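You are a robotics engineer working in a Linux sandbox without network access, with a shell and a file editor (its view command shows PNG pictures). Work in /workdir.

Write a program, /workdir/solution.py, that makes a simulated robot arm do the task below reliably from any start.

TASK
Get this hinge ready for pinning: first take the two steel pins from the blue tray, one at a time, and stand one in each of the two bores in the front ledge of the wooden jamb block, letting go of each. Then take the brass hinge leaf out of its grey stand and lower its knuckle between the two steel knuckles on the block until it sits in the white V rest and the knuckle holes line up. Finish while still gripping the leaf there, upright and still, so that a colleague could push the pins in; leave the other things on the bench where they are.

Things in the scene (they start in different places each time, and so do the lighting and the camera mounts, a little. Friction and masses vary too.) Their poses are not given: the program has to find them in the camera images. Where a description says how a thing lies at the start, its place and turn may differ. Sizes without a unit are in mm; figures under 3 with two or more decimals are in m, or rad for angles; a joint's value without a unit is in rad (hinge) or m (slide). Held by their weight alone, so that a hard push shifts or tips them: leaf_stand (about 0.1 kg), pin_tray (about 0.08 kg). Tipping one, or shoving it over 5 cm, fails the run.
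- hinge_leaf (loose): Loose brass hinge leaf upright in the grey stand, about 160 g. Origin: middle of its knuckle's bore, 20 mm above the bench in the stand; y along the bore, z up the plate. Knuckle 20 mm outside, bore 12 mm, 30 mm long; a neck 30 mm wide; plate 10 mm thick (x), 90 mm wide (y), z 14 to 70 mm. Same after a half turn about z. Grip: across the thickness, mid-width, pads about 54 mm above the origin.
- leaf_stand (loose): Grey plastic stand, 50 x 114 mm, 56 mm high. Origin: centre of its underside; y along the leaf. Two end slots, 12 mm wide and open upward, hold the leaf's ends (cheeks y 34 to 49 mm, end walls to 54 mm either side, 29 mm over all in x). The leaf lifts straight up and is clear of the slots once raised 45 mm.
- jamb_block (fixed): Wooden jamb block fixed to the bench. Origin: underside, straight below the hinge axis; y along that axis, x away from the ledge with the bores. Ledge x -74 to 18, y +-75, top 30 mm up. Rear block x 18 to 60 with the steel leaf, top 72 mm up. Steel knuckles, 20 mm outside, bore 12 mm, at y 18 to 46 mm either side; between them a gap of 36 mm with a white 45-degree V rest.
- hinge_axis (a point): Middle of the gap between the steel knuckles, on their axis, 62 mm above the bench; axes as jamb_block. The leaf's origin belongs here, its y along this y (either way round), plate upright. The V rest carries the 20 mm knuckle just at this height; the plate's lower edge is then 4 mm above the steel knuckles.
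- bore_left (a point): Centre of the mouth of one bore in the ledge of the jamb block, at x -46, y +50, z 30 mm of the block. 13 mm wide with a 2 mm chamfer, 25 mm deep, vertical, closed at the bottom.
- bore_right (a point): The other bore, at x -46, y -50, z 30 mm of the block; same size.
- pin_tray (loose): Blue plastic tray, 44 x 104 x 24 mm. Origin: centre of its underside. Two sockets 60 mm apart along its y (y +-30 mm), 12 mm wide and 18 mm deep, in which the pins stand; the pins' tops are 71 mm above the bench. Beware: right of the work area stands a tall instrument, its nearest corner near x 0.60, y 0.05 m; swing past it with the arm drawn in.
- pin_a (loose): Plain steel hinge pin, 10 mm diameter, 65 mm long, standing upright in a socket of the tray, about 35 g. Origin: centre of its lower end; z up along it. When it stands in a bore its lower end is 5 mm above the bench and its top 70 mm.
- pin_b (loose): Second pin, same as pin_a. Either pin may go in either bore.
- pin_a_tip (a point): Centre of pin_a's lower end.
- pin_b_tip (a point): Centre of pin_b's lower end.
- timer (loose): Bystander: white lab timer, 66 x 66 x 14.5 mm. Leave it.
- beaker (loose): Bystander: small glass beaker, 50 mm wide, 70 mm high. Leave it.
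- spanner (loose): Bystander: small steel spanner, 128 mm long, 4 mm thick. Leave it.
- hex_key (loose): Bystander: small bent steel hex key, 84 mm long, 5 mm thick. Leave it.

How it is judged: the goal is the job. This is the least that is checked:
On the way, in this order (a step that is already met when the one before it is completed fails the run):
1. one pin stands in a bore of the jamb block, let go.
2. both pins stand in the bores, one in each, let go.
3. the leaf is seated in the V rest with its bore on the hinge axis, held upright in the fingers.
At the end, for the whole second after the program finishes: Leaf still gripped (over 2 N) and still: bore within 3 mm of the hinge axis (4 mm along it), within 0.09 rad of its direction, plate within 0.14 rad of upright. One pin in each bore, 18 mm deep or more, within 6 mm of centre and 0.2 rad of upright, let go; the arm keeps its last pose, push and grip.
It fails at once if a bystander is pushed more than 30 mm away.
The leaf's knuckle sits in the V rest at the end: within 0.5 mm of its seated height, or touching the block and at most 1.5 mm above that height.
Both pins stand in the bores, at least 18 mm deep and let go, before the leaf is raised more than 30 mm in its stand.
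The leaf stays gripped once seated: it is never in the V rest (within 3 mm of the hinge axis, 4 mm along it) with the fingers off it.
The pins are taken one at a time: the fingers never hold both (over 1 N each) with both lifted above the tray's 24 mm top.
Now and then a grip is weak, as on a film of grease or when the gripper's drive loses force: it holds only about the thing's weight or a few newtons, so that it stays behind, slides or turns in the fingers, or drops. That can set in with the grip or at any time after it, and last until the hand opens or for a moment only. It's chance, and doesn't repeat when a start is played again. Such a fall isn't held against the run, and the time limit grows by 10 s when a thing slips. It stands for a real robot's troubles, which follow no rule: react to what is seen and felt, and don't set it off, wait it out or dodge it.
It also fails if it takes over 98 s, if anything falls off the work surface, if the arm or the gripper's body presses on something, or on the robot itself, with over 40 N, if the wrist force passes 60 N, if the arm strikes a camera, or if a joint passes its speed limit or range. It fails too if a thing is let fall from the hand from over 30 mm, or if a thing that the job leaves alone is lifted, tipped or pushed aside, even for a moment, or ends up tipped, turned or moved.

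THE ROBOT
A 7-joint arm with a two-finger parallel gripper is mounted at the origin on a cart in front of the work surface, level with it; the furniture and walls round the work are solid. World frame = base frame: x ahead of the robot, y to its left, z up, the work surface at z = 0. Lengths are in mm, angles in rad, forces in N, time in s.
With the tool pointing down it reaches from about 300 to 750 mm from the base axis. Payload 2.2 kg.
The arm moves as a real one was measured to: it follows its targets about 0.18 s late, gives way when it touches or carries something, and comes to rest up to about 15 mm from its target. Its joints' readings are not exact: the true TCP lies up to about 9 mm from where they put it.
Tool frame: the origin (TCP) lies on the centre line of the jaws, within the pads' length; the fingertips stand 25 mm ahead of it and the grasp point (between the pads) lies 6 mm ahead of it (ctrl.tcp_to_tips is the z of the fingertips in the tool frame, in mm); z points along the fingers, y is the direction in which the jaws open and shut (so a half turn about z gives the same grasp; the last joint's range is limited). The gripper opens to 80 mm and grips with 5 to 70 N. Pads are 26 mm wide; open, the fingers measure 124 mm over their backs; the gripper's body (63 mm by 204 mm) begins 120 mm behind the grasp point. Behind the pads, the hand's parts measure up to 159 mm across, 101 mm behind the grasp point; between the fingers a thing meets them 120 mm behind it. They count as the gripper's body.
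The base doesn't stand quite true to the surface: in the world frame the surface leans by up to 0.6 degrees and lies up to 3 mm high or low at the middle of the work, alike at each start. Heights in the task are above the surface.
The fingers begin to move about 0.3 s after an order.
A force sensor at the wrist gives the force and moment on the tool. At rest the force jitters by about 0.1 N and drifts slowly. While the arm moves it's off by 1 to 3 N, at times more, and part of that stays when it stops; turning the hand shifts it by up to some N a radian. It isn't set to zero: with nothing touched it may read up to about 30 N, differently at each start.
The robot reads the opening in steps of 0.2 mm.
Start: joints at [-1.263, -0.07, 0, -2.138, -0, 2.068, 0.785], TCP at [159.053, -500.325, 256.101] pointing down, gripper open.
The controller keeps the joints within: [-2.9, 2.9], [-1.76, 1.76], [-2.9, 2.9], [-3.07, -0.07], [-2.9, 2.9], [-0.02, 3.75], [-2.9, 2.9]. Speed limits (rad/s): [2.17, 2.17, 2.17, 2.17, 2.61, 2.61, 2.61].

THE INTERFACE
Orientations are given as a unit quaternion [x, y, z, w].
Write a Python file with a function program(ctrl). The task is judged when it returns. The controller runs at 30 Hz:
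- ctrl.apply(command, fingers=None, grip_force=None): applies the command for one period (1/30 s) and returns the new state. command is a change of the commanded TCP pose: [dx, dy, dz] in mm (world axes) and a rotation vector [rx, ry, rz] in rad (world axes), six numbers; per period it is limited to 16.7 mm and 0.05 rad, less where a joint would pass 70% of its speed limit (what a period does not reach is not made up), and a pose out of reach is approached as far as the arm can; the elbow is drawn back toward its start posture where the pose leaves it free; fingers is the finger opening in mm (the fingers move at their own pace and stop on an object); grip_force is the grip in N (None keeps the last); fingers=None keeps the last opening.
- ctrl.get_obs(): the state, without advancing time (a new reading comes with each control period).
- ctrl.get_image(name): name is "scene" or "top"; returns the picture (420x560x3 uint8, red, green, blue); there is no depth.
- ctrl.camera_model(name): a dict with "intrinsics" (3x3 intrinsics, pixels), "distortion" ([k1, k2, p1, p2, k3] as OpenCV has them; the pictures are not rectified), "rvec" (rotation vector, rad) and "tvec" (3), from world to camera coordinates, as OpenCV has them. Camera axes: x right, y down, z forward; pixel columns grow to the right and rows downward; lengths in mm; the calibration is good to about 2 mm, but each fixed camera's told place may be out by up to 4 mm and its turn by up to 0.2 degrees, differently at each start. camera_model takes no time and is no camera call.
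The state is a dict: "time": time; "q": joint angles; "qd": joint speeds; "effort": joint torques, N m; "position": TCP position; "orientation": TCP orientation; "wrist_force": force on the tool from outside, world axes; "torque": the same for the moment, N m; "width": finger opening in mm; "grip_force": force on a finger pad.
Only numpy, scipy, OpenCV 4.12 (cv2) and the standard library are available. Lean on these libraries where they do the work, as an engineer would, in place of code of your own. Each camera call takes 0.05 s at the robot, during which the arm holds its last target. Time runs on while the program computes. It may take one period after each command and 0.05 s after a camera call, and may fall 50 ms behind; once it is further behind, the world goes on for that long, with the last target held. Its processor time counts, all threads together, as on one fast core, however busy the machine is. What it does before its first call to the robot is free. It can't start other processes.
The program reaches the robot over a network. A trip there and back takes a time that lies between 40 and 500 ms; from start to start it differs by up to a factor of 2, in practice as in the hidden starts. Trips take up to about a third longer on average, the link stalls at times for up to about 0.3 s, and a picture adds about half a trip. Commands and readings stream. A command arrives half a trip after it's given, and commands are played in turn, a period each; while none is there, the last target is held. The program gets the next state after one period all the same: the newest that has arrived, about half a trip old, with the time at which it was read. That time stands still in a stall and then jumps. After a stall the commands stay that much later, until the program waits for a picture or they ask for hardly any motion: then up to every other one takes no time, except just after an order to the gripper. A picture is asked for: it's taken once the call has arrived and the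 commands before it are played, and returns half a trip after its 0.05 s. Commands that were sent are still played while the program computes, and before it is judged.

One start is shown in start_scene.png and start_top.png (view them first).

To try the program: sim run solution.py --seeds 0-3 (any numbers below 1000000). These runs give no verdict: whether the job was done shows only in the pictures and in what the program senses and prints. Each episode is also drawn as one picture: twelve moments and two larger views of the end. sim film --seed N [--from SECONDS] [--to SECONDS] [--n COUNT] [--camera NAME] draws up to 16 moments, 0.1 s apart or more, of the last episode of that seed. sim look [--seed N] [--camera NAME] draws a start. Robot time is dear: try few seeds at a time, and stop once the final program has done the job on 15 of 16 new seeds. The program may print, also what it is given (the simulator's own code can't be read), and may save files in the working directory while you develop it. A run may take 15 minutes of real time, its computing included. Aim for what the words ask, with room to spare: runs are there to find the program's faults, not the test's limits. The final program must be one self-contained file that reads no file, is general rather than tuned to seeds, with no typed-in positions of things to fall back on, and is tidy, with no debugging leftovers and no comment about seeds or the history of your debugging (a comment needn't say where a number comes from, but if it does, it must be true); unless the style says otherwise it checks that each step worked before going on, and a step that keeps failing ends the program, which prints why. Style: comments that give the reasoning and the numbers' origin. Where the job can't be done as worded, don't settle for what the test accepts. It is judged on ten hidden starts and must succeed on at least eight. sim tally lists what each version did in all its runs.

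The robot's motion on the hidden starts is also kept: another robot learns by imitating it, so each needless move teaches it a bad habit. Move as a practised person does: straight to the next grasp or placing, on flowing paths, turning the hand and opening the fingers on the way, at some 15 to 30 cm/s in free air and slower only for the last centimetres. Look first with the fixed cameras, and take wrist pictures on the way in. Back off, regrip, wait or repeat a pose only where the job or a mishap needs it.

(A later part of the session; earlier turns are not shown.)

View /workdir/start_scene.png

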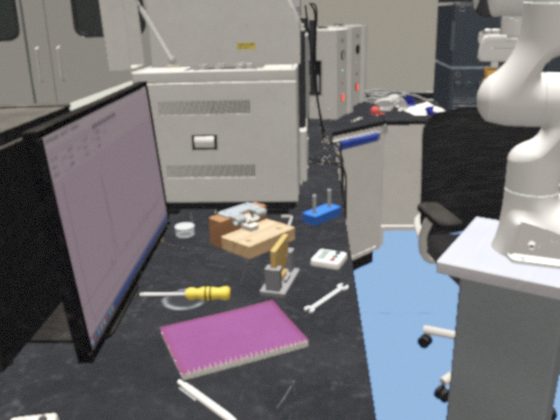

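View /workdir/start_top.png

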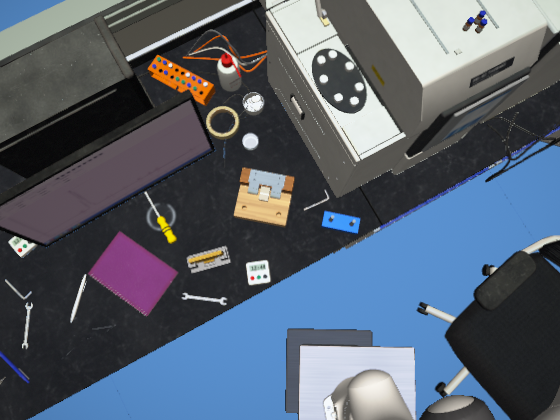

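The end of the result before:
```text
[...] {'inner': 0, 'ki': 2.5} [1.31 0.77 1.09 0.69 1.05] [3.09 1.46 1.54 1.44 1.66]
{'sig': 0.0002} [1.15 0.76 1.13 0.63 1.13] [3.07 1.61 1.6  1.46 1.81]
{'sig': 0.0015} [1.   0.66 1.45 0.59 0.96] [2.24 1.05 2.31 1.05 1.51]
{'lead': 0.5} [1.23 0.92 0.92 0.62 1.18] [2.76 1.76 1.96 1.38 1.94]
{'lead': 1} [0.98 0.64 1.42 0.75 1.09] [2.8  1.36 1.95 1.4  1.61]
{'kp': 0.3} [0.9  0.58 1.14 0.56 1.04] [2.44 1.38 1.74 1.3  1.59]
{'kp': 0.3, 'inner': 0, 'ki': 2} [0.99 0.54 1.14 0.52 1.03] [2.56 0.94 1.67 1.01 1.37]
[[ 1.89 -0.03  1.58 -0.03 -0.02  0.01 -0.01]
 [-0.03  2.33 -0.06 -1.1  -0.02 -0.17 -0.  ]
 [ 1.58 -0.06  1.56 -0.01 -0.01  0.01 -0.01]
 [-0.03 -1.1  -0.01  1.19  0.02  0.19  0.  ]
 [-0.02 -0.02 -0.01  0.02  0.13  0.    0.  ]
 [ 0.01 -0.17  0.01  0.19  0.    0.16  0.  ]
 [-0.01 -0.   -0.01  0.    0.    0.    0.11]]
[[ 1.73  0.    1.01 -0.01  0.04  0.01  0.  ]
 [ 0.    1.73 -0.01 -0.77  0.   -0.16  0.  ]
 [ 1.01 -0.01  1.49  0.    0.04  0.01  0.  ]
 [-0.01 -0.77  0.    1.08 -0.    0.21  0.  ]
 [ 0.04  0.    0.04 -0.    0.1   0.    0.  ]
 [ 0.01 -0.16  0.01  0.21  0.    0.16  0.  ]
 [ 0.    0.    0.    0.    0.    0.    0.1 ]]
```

```bash
cd /workdir; cat > dev/vis.py <<'E'
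import numpy as np, cv2
from scipy.spatial.transform import Rotation

def pose(position=(0, 0, 0), rotvec=(0, 0, 0)):
    T = np.eye(4)
    T[:3, :3] = cv2.Rodrigues(np.array(rotvec, float))[0]
    T[:3, 3] = position
    return T

def at(T, points):
    return np.asarray(points, float) @ T[:3, :3].T + T[:3, 3]

class Camera:
    def __init__(self, model, blur):
        self.K, self.dist = np.array(model["intrinsics"], float), np.array(model["distortion"], float)
        self.T = pose(np.ravel(model["tvec"]), np.ravel(model["rvec"]))
        self.centre = np.linalg.inv(self.T)[:3, 3]
        self.blur = blur

    def project(self, points, error=np.zeros(7)):
        local = at(self.T, np.reshape(points, (-1, 3))) * [1 + error[6], 1 + error[6], 1]
        return cv2.projectPoints(local, error[3:6].copy(), error[:3].copy(), self.K, self.dist)[0].reshape(-1, 2)

def solid(material, *rings):
    """Faces (material, corners, outward normal) of a convex body spanned over rings of corners."""
    rings = np.array(rings, float)
    faces = [rings[0], rings[-1]]
    for a, b in zip(rings, rings[1:]):
        faces += [np.array([a[i - 1], a[i], b[i], b[i - 1]]) for i in range(len(a))]
    middle, out = rings.mean((0, 1)), []
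    for f in faces:
        n = np.cross(f[2] - f[0], f[-1] - f[1])
        out.append((material, f, n / np.linalg.norm(n) * np.sign(n @ (f.mean(0) - middle))))
    return out

def ring(x0, x1, y0, y1, z):
    return [(x0, y0, z), (x1, y0, z), (x1, y1, z), (x0, y1, z)]

def box(material, x0, x1, y0, y1, z0, z1):
    return solid(material, ring(x0, x1, y0, y1, z0), ring(x0, x1, y0, y1, z1))

def rod(material, a, b, radius, sides=12):
    a, b = np.array(a, float), np.array(b, float)
    u, v = np.linalg.svd([b - a])[2][1:]
    t = np.linspace(0, 2 * np.pi, sides, endpoint=False)[:, None]
    rim = radius * (np.cos(t) * u + np.sin(t) * v)
    return solid(material, a + rim, b + rim)

class Model:
    """Convex bodies, listed so that a later one may hide an earlier one."""
    def __init__(self, *bodies):
        faces = [f for body in bodies for f in body]
        self.points = np.vstack([f[1] for f in faces])
        ends = np.cumsum([len(f[1]) for f in faces])
        self.spans = list(zip(np.r_[0, ends[:-1]], ends))
        self.normals = np.array([f[2] for f in faces])
        self.anchors = np.array([f[1][0] for f in faces])
        names = sorted({f[0] for f in faces})
        self.shading = np.zeros((len(faces) + 1, 1 + 4 * len(names)), np.float32)
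        self.shading[0, 0] = 1
        for i, f in enumerate(faces):
            k = 1 + 4 * names.index(f[0])
            self.shading[i + 1, k:k + 4] = np.r_[1, f[2]]

    def cover(self, camera, T, window, fine=5):
        x0, y0, w, h = window
        pixels = (camera.project(at(T, self.points)) - (x0, y0) + 0.5) * fine - 0.5
        pixels = np.round(pixels * 16).astype(np.int32)
        facing = ((at(np.linalg.inv(T), camera.centre) - self.anchors) * self.normals).sum(1) > 0
        labels = np.zeros((h * fine, w * fine), np.uint8)
        for i in np.flatnonzero(facing):
            cv2.fillConvexPoly(labels, pixels[slice(*self.spans[i])], int(i + 1), cv2.LINE_8, 4)
        n = len(self.shading)
        cell = (np.arange(h * fine)[:, None] // fine * w + np.arange(w * fine) // fine) * n
        share = np.bincount((cell + labels).ravel(), minlength=h * w * n).reshape(h * w, n).astype(np.float32)
        planes = (share @ self.shading / fine ** 2).reshape(h, w, -1)
        return cv2.GaussianBlur(planes, (0, 0), camera.blur).reshape(h * w, -1)

    def window(self, camera, T, margin):
        pixels = camera.project(at(T, self.points))
        low = np.clip(np.floor(pixels.min(0)) - margin, 0, (552, 412)).astype(int)
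        high = np.clip(np.ceil(pixels.max(0)) + margin, low + 8, (560, 420)).astype(int)
        return (*low, *(high - low))

def fit(camera, image, model, place, steps, backdrop=None, hidden=(), rounds=8, dbg=None):
    """place(x) gives the model's pose."""
    x = np.zeros(len(steps))
    window = x0, y0, w, h = model.window(camera, place(x), 8)
    crop = np.s_[y0:y0 + h, x0:x0 + w]
    seen = image[crop].astype(np.float32)
    clear = np.ones(h * w, np.float32)
    for other, T in hidden:
        clear *= cv2.erode(other.cover(camera, T, window, 2)[:, 0].reshape(h, w), np.ones((3, 3))).ravel() > 0.95
    weight = clear.copy()
    for _ in range(rounds):
        planes = model.cover(camera, place(x), window)
        if backdrop is None:
            outside = cv2.erode((planes[:, 0] > 0.97).reshape(h, w).astype(np.float32), np.ones((3, 3)))
            behind = cv2.GaussianBlur(seen * outside[..., None], (0, 0), 1.5) / (cv2.GaussianBlur(outside, (0, 0), 1.5)[..., None] + 1e-6)
        else:
            behind = backdrop[crop].astype(np.float32)
        behind, target = behind.reshape(-1, 3), seen.reshape(-1, 3)
        A = planes[:, 1:].astype(float)
        Aw = A * weight[:, None]
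        colours = np.linalg.solve(Aw.T @ A + 0.02 * np.eye(A.shape[1]), Aw.T @ (target - planes[:, :1] * behind))
        paint = lambda p: p[:, 1:] @ colours + p[:, :1] * behind
        drawn = paint(planes)
        residual = target - drawn
        weight = clear / (1 + (residual ** 2).mean(1) / 20 ** 2)
        J = np.stack([paint(model.cover(camera, place(x + d), window)) - paint(model.cover(camera, place(x - d), window)) for d in np.diag(steps) / 2], -1)
        Jw = (J * weight[:, None, None]).reshape(-1, len(x))
        change = np.linalg.solve(Jw.T @ J.reshape(-1, len(x)) + np.eye(len(x)), Jw.T @ residual.ravel())
        x += np.clip(1.3*change, -2, 2) * steps
        if abs(change).max() < 0.03:
            break
    near = (planes[:, 0] < 0.97) * clear
    misfit = np.sqrt((residual ** 2).mean(1) @ near / (near.sum() + 1))
    if dbg is not None: dbg.append((seen, drawn.reshape(h, w, 3), (residual * near[:, None]).reshape(h, w, 3), _))
    return x, misfit, near.sum()/((planes[:, 0] < 0.97).sum()+1)

def block_model(g=(69,46,13,19,60,42,8,14)):
    wt,sy,vy,vx,vz,bz,th,bx=g
    return Model(
        box("rear", 18, 60, -75, 75, 0, wt), box("ledge", -74, 18, -75, 75, 0, 30),
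        rod("bore",(-46,50,29.9),(-46,50,30),7.5),rod("bore",(-46,-50,29.9),(-46,-50,30),7.5),
        box("rest", -bx, bx, -vy, vy, 30, bz),
        rod("steel", (0, -46, 62), (0, -18, 62), 10), box("steel", 0, 18, -46, -18, 72-th, 72),
        solid("rest", ring(-1, 1, -vy, vy, bz), ring(-vx, vx, -vy, vy, vz)),
        box("steel", 18, 60, -sy, sy, wt, 72),
        rod("steel", (0, 18, 62), (0, 46, 62), 10), box("steel", 0, 18, 18, 46, 72-th, 72))
def pin(y=0,z=0): return rod("steel", (0, y, z), (0, y, 71), 5, 10)
TRAY = Model(box("blue", -22, 22, -52, 52, 0, 24), pin(-30,24), pin(30,24))
def stand_model(g=(8,)):
    b,=g
    return Model(box("grey", -25, 25, -57, 57, 0, b), box("grey", -14.5, 14.5, -54, -34, b, 56),
              rod("knuckle", (0, -15, 20), (0, 15, 20), 10), box("brass", -5, 5, -15, 15, 28, 34),
              box("brass", -5, 5, -34, 34, 34, 56), box("grey", -14.5, 14.5, 34, 54, b, 56), box("brass", -5, 5, -45, 45, 56, 90))

GRID = 3.0
XS, YS = np.arange(270, 800, GRID), np.arange(-100, 600, GRID)
def plan_view(camera, image, z):
    points = np.stack([*np.meshgrid(XS[::8], YS[::8], indexing="ij"), np.full((len(XS[::8]), len(YS[::8])), z)], -1)
    X,Y=np.meshgrid(XS, YS, indexing="ij")
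    pixels = camera.project(np.stack([X,Y,X*0+z],-1)).reshape(len(XS), len(YS), 2).astype(np.float32)
    return cv2.remap(image, pixels, None, cv2.INTER_LINEAR).astype(np.float32).transpose(2, 0, 1)

def search(layers, yaws):
    grid = np.arange(-35, 36) * GRID
    gx, gy = np.meshgrid(grid, grid, indexing="ij")
    best = (-np.inf,)
    for yaw in yaws:
        x, y = gx * np.cos(yaw) + gy * np.sin(yaw), gy * np.cos(yaw) - gx * np.sin(yaw)
        score = 0
        for feature, shape in layers:
            inside = shape(x, y).astype(np.float32)
            rim = cv2.dilate(inside, np.ones((7, 7))) - inside
            score = score + cv2.filter2D(feature, -1, inside / inside.sum() - rim / rim.sum())
        _, top, _, (j, i) = cv2.minMaxLoc(score / len(layers))
        best = max(best, (top, XS[i], YS[j], yaw))
    return best

def coarse(cam,image):
    r,g,b=plan_view(cam,image,27)
    ramp=lambda v,a,b:np.clip((v-a)/(b-a),0,1)
    wood=ramp((r-b)/(r+b+40),.06,.16);blue=ramp((b-r)/(r+b+40),.15,.45)
    lit=ramp((r+g+b)/3,70,110)
    r,g,b=plan_view(cam,image,90)
    brass=ramp(np.minimum(r,g)-b,50,110)
    half=np.radians(np.arange(-90,90,6))
    return dict(block=search([(wood,lambda x,y:(abs(y)<75)&(x>-77)&(x<70)&~((abs(y)<46)&(x>-8)))],half),
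      tray=search([(blue,lambda x,y:(abs(x)<23)&(abs(y)<52))],half),
      leaf=search([(brass,lambda x,y:(abs(x)<6)&(abs(y)<45)),(lit,lambda x,y:(abs(x)<25)&(abs(y)<57))],half))
def sheet(D,fn,z=4,cols=6,sz=(90,70)):
    T=[]
    for a,b,r,_ in D:
        t=[]
        for im in(a,b,128+2*r):
            c=np.zeros((sz[1],sz[0],3));im=im[:sz[1],:sz[0]];c[:im.shape[0],:im.shape[1]]=im;t.append(c)
        T.append(np.vstack(t))
    while len(T)%cols:T.append(T[0]*0)
    cv2.imwrite(fn,cv2.resize(np.clip(np.vstack([np.hstack(T[i:i+cols]) for i in range(0,len(T),cols)]),0,255).astype('u1')[...,::-1],None,fx=z,fy=z,interpolation=cv2.INTER_NEAREST))
E
cat > dev/t1.py <<'E'
import sys,pickle,glob,time;sys.path.insert(0,'dev')
from vis import *
np.set_printoptions(precision=2,suppress=True,linewidth=200)
M=dict(block=block_model(),tray=TRAY,leaf=stand_model());D=[];OUT=[]
for f in sorted(glob.glob('data/s*.pkl')):
    d=pickle.load(open(f,'rb'));top=Camera(d['top_m'],.5);sc=Camera(d['scene_m'],1.)
    t=time.time();C=coarse(top,d['top'][0]);t1=time.time();P={};print(f)
    for n,c in C.items():
        pl=lambda x:pose((c[1]+x[0],c[2]+x[1],0),(0,0,c[3]+x[2]))
        x,m,v=fit(top,d['top'][0],M[n],pl,np.array([2,2,.03]),dbg=D);P[n]=pl(x);print('  ',n,np.array(c),x,round(m,1),D[-1][3])
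    t2=time.time();Q={}
    for n in C:
        pl=lambda x:pose(x@sc.T[:2,:3])@P[n];dist=lambda k:np.linalg.norm(P[k][:3,3]-sc.centre)
        x,m,v=fit(sc,d['scene'][0],M[n],pl,np.array([2,2.]),hidden=[(M[k],P[k]) for k in C if dist(k)<dist(n)],dbg=D);print('     ',n,x,round(m,1),round(v,2),D[-1][3],end='');Q[n]=pl(x)
    print(np.diff([t,t1,t2,time.time()]));OUT.append((P,Q))
pickle.dump(OUT,open('data/fits.pkl','wb'))
sheet(D[:12],'pics/p.png',3)
E
OMP_NUM_THREADS=1 python3 dev/t1.py
```

View /workdir/pics/p.png

```text
data/s000.pkl
   block [  0.7  621.   257.    -0.21] [ 2.48 -2.17 -0.  ] 15.6 5
   tray [  0.78 513.   377.    -0.42] [1.07 1.18 0.02] 7.0 4
   leaf [  0.75 465.   125.    -0.1 ] [ 0.39 -1.68  0.04] 12.9 3
      block [8.   3.36] 12.4 0.83 6      tray [8.22 2.35] 4.5 1.0 4      leaf [8.05 1.82] 8.1 1.0 6[0.52 0.33 0.46]
data/s001.pkl
   block [  0.7  573.   218.    -0.21] [ 2.8  -0.74  0.03] 14.6 5
   tray [  0.78 462.   356.    -0.21] [0.52 0.59 0.03] 8.0 2
   leaf [  0.76 426.   197.    -0.1 ] [ 1.47 -0.96  0.02] 14.5 3
      block [1.84 5.97] 13.2 0.79 5      tray [2.26 5.73] 6.0 1.0 4      leaf [2.4  4.83] 8.0 1.0 5[0.49 0.3  0.37]
data/s002.pkl
   block [  0.7  630.   278.     0.21] [ 3.8   0.2  -0.01] 14.7 6
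   tray [  0.76 471.   395.    -0.1 ] [ 1.13 -0.32 -0.02] 7.1 4
   leaf [  0.7 477.  215.    0.1] [2.27 1.13 0.01] 13.8 3
      block [-1.    1.42] 11.3 0.93 2      tray [-1.2  -0.34] 5.0 1.0 2      leaf [-1.68 -0.15] 11.8 1.0 3[0.52 0.43 0.24]
data/s003.pkl
   block [  0.66 618.   308.     0.1 ] [ 3.52 -0.09 -0.07] 15.9 6
   tray [  0.74 489.   347.     0.  ] [ 1.21  1.74 -0.  ] 9.6 6
   leaf [  0.66 510.    62.    -0.21] [ 1.23 -0.85 -0.05] 19.1 3
      block [-4.36 -2.19] 14.7 0.91 4      tray [-3.99 -2.5 ] 5.3 1.0 3      leaf [-3.35 -3.74] 9.9 1.0 3[0.5  0.31 0.35]
data/s004.pkl
   block [  0.73 591.   248.    -0.21] [ 2.09 -0.9   0.02] 13.7 5
   tray [  0.74 471.   332.    -0.1 ] [0.24 1.28 0.06] 10.1 4
   leaf [  0.71 444.   161.     0.  ] [-0.29  0.35 -0.05] 16.6 3
      block [-0.63 -3.31] 12.4 0.88 4      tray [ 0.6  -3.87] 5.6 1.0 3      leaf [-0.07 -5.09] 12.3 1.0 4[0.51 0.38 0.33]
data/s005.pkl
   block [  0.66 552.   368.    -0.1 ] [-0.27 -0.79  0.05] 13.2 4
   tray [  0.76 441.   143.     0.42] [ 2.58 -1.05 -0.04] 7.0 5
   leaf [  0.62 420.   422.     0.  ] [ 1.82  2.68 -0.05] 14.7 3
      block [-6.86 -2.76] 11.6 0.8 4      tray [-6.15 -3.77] 5.2 1.0 5      leaf [-6.12 -3.94] 10.9 1.0 4[0.52 0.26 0.37]
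data/s006.pkl
   block [  0.75 528.   260.    -0.1 ] [1.67 0.4  0.01] 14.3 4
   tray [  0.74 513.    95.    -0.52] [1.43 0.72 0.04] 10.4 4
   leaf [  0.78 342.   323.    -0.21] [ 0.92  1.43 -0.05] 16.2 3
      block [-3.55 -3.31] 15.6 0.97 4      tray [-3.67 -4.17] 15.8 0.82 6      leaf [-2.35 -5.01] 15.3 1.0 4[0.49 0.28 0.35]
data/s007.pkl
   block [  0.7 531.  332.    0.1] [2.46 1.33 0.02] 16.3 5
   tray [  0.76 426.   167.    -0.1 ] [ 1.6  -0.15  0.05] 8.2 4
   leaf [  0.61 426.   425.    -0.1 ] [1.93 2.83 0.04] 22.0 4
      block [ 0.47 -4.64] 13.2 0.65 6      tray [ 0.47 -5.22] 10.6 1.0 4      leaf [-0.02 -4.85] 15.0 1.0 6[0.52 0.39 0.55]
data/s008.pkl
   block [  0.72 576.   326.    -0.1 ] [-0.24 -2.47 -0.01] 12.9 6
   tray [  0.81 393.   383.    -0.21] [ 1.46  0.93 -0.02] 7.5 5
   leaf [  0.67 549.   155.     0.21] [1.47 0.65 0.04] 18.0 3
      block [0.97 0.53] 13.5 0.98 2      tray [ 0.78 -0.6 ] 7.3 1.0 2      leaf [1.33 0.86] 9.5 0.88 7[0.48 0.42 0.26]
data/s009.pkl
   block [  0.7 552.  278.    0.1] [2.3  1.6  0.02] 14.2 4
   tray [  0.72 426.   152.    -0.21] [ 0.39  0.04 -0.05] 12.3 3
   leaf [  0.59 561.   455.     0.1 ] [0.83 2.17 0.01] 20.6 6
      block [3.99 2.3 ] 15.0 0.94 5      tray [4.37 1.63] 5.9 1.0 6      leaf [3.9  2.64] 15.1 1.0 4[0.49 0.27 0.38]
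data/s010.pkl
   block [  0.67 615.   326.    -0.1 ] [ 4.14 -1.41 -0.05] 13.1 7
   tray [  0.8 492.  359.   -0.1] [ 1.87  1.95 -0.01] 7.2 5
   leaf [  0.74 510.   176.     0.21] [ 2.88 -2.07 -0.  ] 14.3 2
      block [ 1.02 -0.67] 11.8 0.85 2      tray [ 1.37 -1.42] 4.5 1.0 2      leaf [ 1.71 -1.88] 6.2 1.0 2[0.52 0.38 0.23]
data/s011.pkl
   block [  0.7 645.  302.   -0.1] [ 1.29 -1.18 -0.04] 15.1 5
   tray [  0.77 510.   284.    -0.21] [ 2.19  0.14 -0.01] 10.5 5
   leaf [  0.64 528.    89.    -0.52] [2.   0.28 0.04] 16.3 3
      block [ 2.19 -1.32] 12.4 0.92 4      tray [ 2.98 -2.77] 7.8 1.0 4      leaf [ 3.4  -3.48] 10.4 0.99 4[0.52 0.35 0.37]
data/s012.pkl
   block [  0.71 561.   311.    -0.21] [ 1.06 -1.74  0.  ] 16.0 5
   tray [  0.77 444.   191.     0.  ] [0.45 0.64 0.01] 6.6 4
   leaf [  0.69 426.   404.    -0.1 ] [0.81 1.12 0.02] 11.8 2
      block [-3.78 -0.23] 12.1 0.73 3      tray [-3.02 -2.03] 7.6 0.98 6      leaf [-3.12 -2.24] 8.2 1.0 4[0.46 0.32 0.3 ]
data/s013.pkl
   block [  0.69 639.   299.    -0.1 ] [ 3.92 -0.95 -0.  ] 14.7 6
   tray [  0.75 459.   413.     0.31] [ 0.77  1.39 -0.05] 7.7 4
   leaf [  0.7  450.   152.    -0.31] [ 0.41 -0.26  0.03] 14.5 2
      block [ 9.06 -0.45] 11.3 0.96 5      tray [ 8.91 -1.44] 7.1 1.0 7      leaf [ 9.17 -1.67] 11.7 1.0 4[0.49 0.38 0.4 ]
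data/s014.pkl
   block [  0.68 573.   233.     0.21] [ 3.5   1.66 -0.05] 15.2 7
   tray [  0.79 432.   242.    -0.21] [0.54 0.72 0.  ] 7.4 2
   leaf [  0.76 486.   404.     0.21] [ 0.89  1.17 -0.01] 13.1 2
      block [-0.46 -1.73] 9.7 0.72 3      tray [-1.24 -2.49] 11.6 1.0 4      leaf [-1.08 -2.26] 7.2 1.0 2[0.46 0.39 0.22]
data/s015.pkl
   block [  0.78 543.   200.    -0.21] [-0.91  0.9   0.01] 13.5 3
   tray [  0.79 366.   248.     0.42] [ 1.69  0.4  -0.05] 6.9 6
   leaf [  0.6  510.   425.    -0.21] [ 1.97  0.37 -0.02] 17.5 3
      block [5.49 1.72] 12.0 0.93 4      tray [ 5.48 -0.07] 6.3 1.0 5      leaf [5.68 1.25] 11.7 1.0 4[0.49 0.33 0.31]
```

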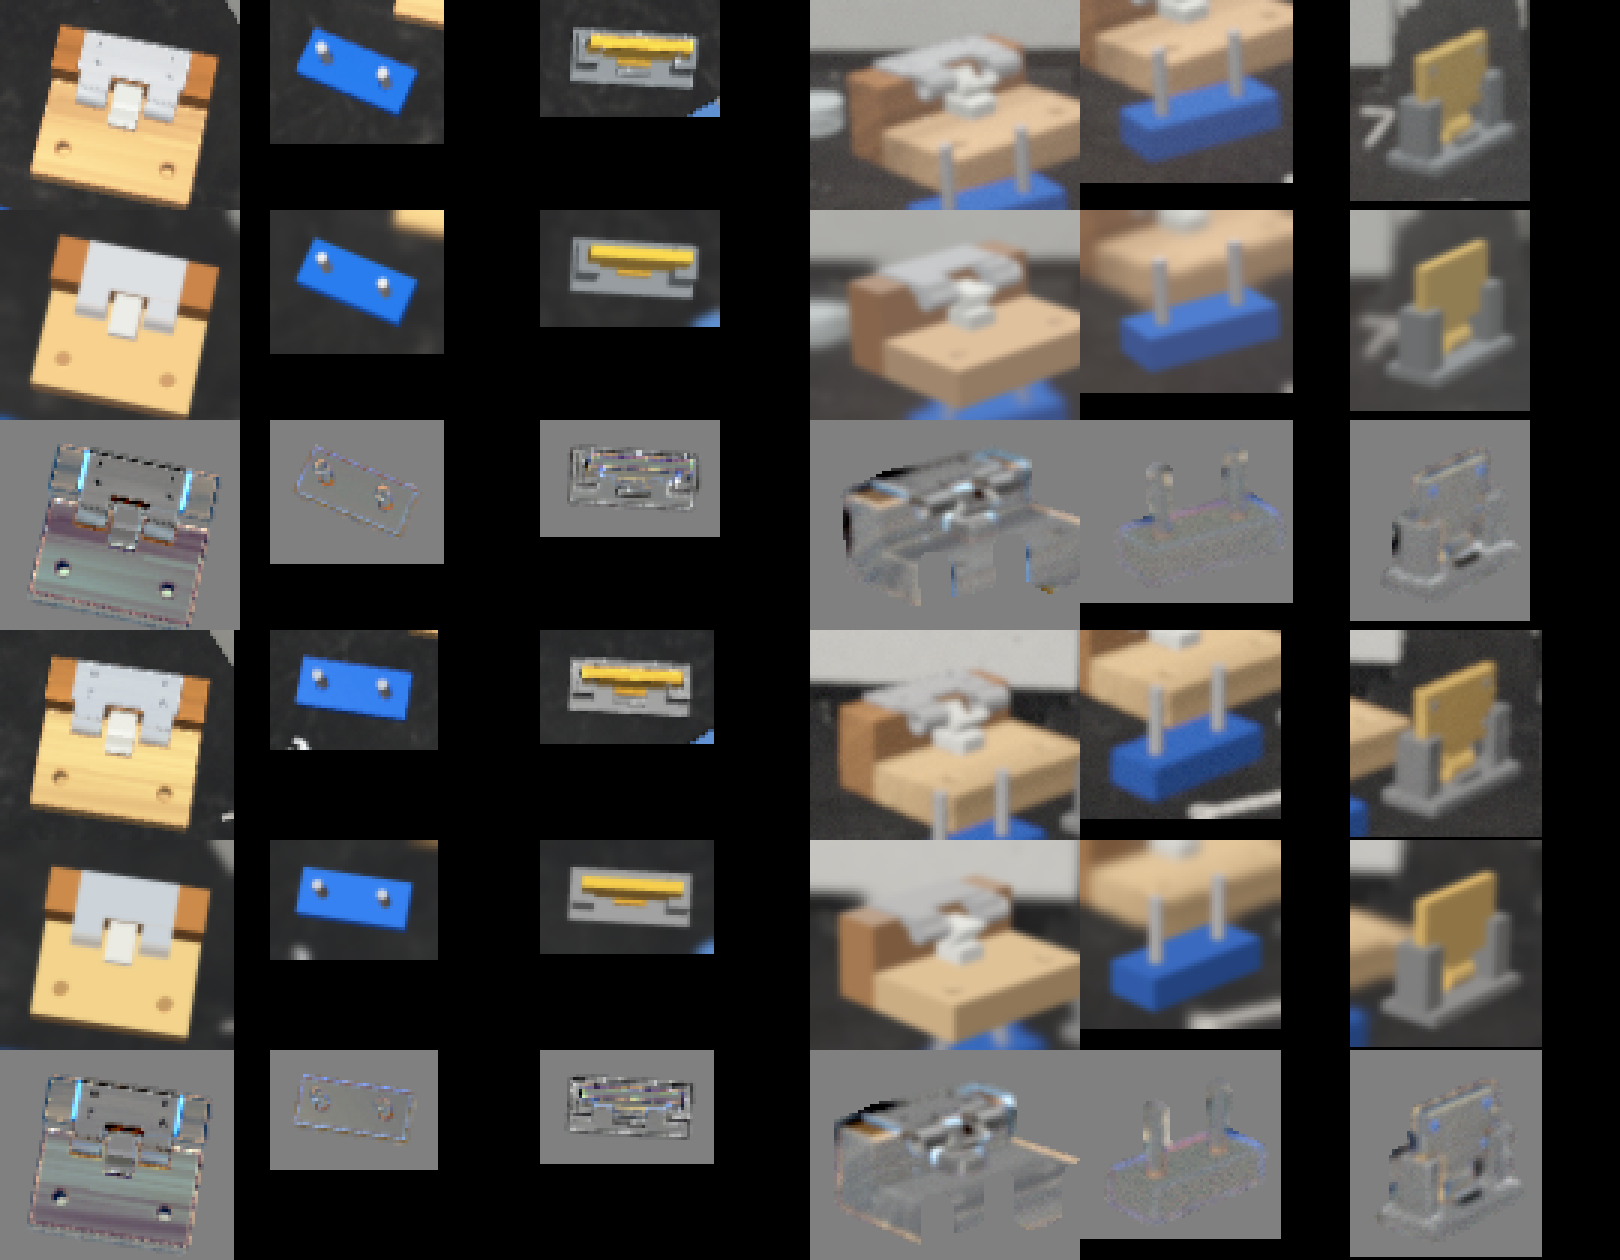

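```bash
cd /workdir; cat > dev/t2.py <<'E'
import sys,pickle,glob,time;sys.path.insert(0,'dev')
from vis import *
from multiprocessing import Pool
np.set_printoptions(precision=2,suppress=True,linewidth=200)
def blk(g):
    wt,sy,vy,vx,vz,bz,th,bx,sx0,sx1,ry,vb,st=g
    return Model(
        box("rear", 18, 60, -ry, ry, 0, wt), box("ledge", -74, 18, -75, 75, 0, 30),
        rod("bore",(-46,50,29.9),(-46,50,30),7.5),rod("bore",(-46,-50,29.9),(-46,-50,30),7.5),
        box("rest", -bx, bx, -vy, vy, 30, bz),
        rod("steel", (0, -46, 62), (0, -18, 62), 10), box("steel", 0, sx0, -46, -18, st-th, st),
        solid("rest", ring(-vb, vb, -vy, vy, bz), ring(-vx, vx, -vy, vy, vz)),
        box("steel", sx0, sx1, -sy, sy, wt, st),
        rod("steel", (0, 18, 62), (0, 46, 62), 10), box("steel", 0, sx0, 18, 46, st-th, st))
def fingers(w,g):
    t0,t1,t2,h1,h2,w0,w2,tip=g;B=[]
    for s in(-1,1):
        B.append(solid("finger",*[ring(-b,b,s*w/2,s*(w/2+t),z) for z,t,b in((tip,t0,w0),(25-h1,t1,w0+(w2-w0)*h1/h2),(25-h2,t2,w2))]))
    return B
DS=[pickle.load(open(f,'rb')) for f in sorted(glob.glob('data/s*.pkl'))];F=pickle.load(open('data/fits.pkl','rb'))
m0=pickle.load(open('data/m0.pkl','rb'))
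M=dict(block=block_model(),tray=TRAY,leaf=stand_model())
def cb(a):
    g,i,dbg=a;d=DS[i];P,Q=F[i];top=Camera(d['top_m'],g[-2]/10);sc=Camera(d['scene_m'],g[-1]/10);m=blk(g[:-2]);D=[]
    dist=lambda k:np.linalg.norm(P[k][:3,3]-sc.centre)
    x,c1,_=fit(top,d['top'][0],m,lambda x:P['block']@pose((x[0],x[1],0),(0,0,x[2])),np.array([2,2,.03]),rounds=3,dbg=D)
    x,c2,_=fit(sc,d['scene'][0],m,lambda x:pose(x@sc.T[:2,:3])@Q['block'],np.array([2,2.]),hidden=[(M[k],Q[k]) for k in P if dist(k)<dist('block')],rounds=3,dbg=D)
    return D if dbg else c1+c2
def cf(a):
    g,i,dbg=a;ims,o=m0['shots'][i];sc=Camera(m0['scene_m'],g[-1]/10);T=pose(o['position'],Rotation.from_quat(o['orientation']).as_rotvec());D=[]
    B=fingers(o['width'],g[:-1])
    if T[:3,1]@(sc.centre-T[:3,3])<0:B=B[::-1]
    x,c,_=fit(sc,ims['scene'],Model(*B),lambda x:pose((x+[10,2])@sc.T[:2,:3])@T,np.array([2,2.]),backdrop=m0['scene'][0],rounds=6,dbg=D)
    if dbg:print(x,c)
    return D if dbg else c
def opt(f,g,I,fixed=()):
    g=np.array(g,float);c=lambda g:np.mean(p.map(f,[(g,i,0) for i in I]));b=c(g)
    for st in(3,2,1,1,.5):
        for k in range(len(g)):
            if k in fixed:continue
            for s in(st,-st):
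                ok=0
                while 1:
                    h=g.copy();h[k]+=s
                    if h[k]<=.4:break
                    v=c(h)
                    if v<b-.004:b,g,ok=v,h,1
                    else:break
                if ok:break
        print(b,g,flush=True)
    return g
if __name__=='__main__':
    p=Pool(4)
    g=opt(cb,(63,50,13,19,60,42,8,14,20,60,75,2,72,5,10),[0,2,3,4,6,8,11,13]);D=cb((g,0,1))+cb((g,2,1))+cb((g,3,1))
    g=opt(cf,(4,28,38,60,118,13,14,25,10),range(8),(7,));D+=sum([cf((g,i,1)) for i in range(11)],[])[:6]
    sheet(D,'pics/p.png',3,sz=(95,85))
E
time OMP_NUM_THREADS=1 python3 dev/t2.py; python3 - <<'E'
import pickle,cv2,numpy as np
d=pickle.load(open('/workdir/data/m0.pkl','rb'))
a=d['shots'][0][0]['top'][190:250,255:325,::-1];b=d['shots'][6][0]['scene'][125:205,245:315,::-1]
cv2.imwrite('/workdir/pics/z.png',np.hstack([cv2.resize(a,(840,720),interpolation=cv2.INTER_NEAREST),cv2.resize(b,(630,720),interpolation=cv2.INTER_CUBIC)]))
E
```

View /workdir/pics/p.png

View /workdir/pics/z.png

```text
21.513798639270636 [66. 50. 13. 19. 60. 42.  2. 17. 23. 57. 75.  2. 72.  5. 10.]
20.504532341494887 [66. 50. 13. 19. 60. 42.  2. 17. 21. 59. 75.  2. 70.  5. 10.]
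20.16368345939975 [65. 50. 13. 19. 60. 42.  1. 17. 22. 59. 74.  1. 71.  5.  9.]
20.0993179063043 [66. 50. 13. 19. 60. 42.  1. 17. 21. 59. 74.  1. 71.  5.  9.]
19.9757260035258 [65.5 50.  13.  19.  60.  42.5  0.5 17.  21.  59.  74.5  1.5 71.   5.   9. ]
11.884085169641914 [  1.  31.  38.  63. 124.  13.  14.  25.  13.]
11.656642655113735 [  3.  31.  40.  63. 124.  13.  12.  25.  13.]
11.587969582235978 [  2.  32.  41.  63. 124.  13.  12.  25.  14.]
11.55718924260187 [  3.  32.  41.  64. 124.  13.  12.  25.  14.]
11.541283408245683 [  3.   32.   41.   64.  124.5  13.   12.   25.   14. ]
[ 1.21 -0.09] 13.98196013749139
[1.9  0.55] 10.571207569901702
[1.58 0.65] 10.678894997899146
[ 2.26 -0.14] 10.498473213304857
[0.32 1.47] 10.114870287206664
[0.28 0.43] 14.44525291870869
[1.47 0.51] 10.85770631957553
[1.54 0.73] 11.181901821877474
[1.48 0.66] 11.052890080927817
[1.51 0.64] 11.229268809638526
[1.44 0.64] 10.964448507820036

real	1m35.656s
user	5m18.781s
sys	0m14.430s
```

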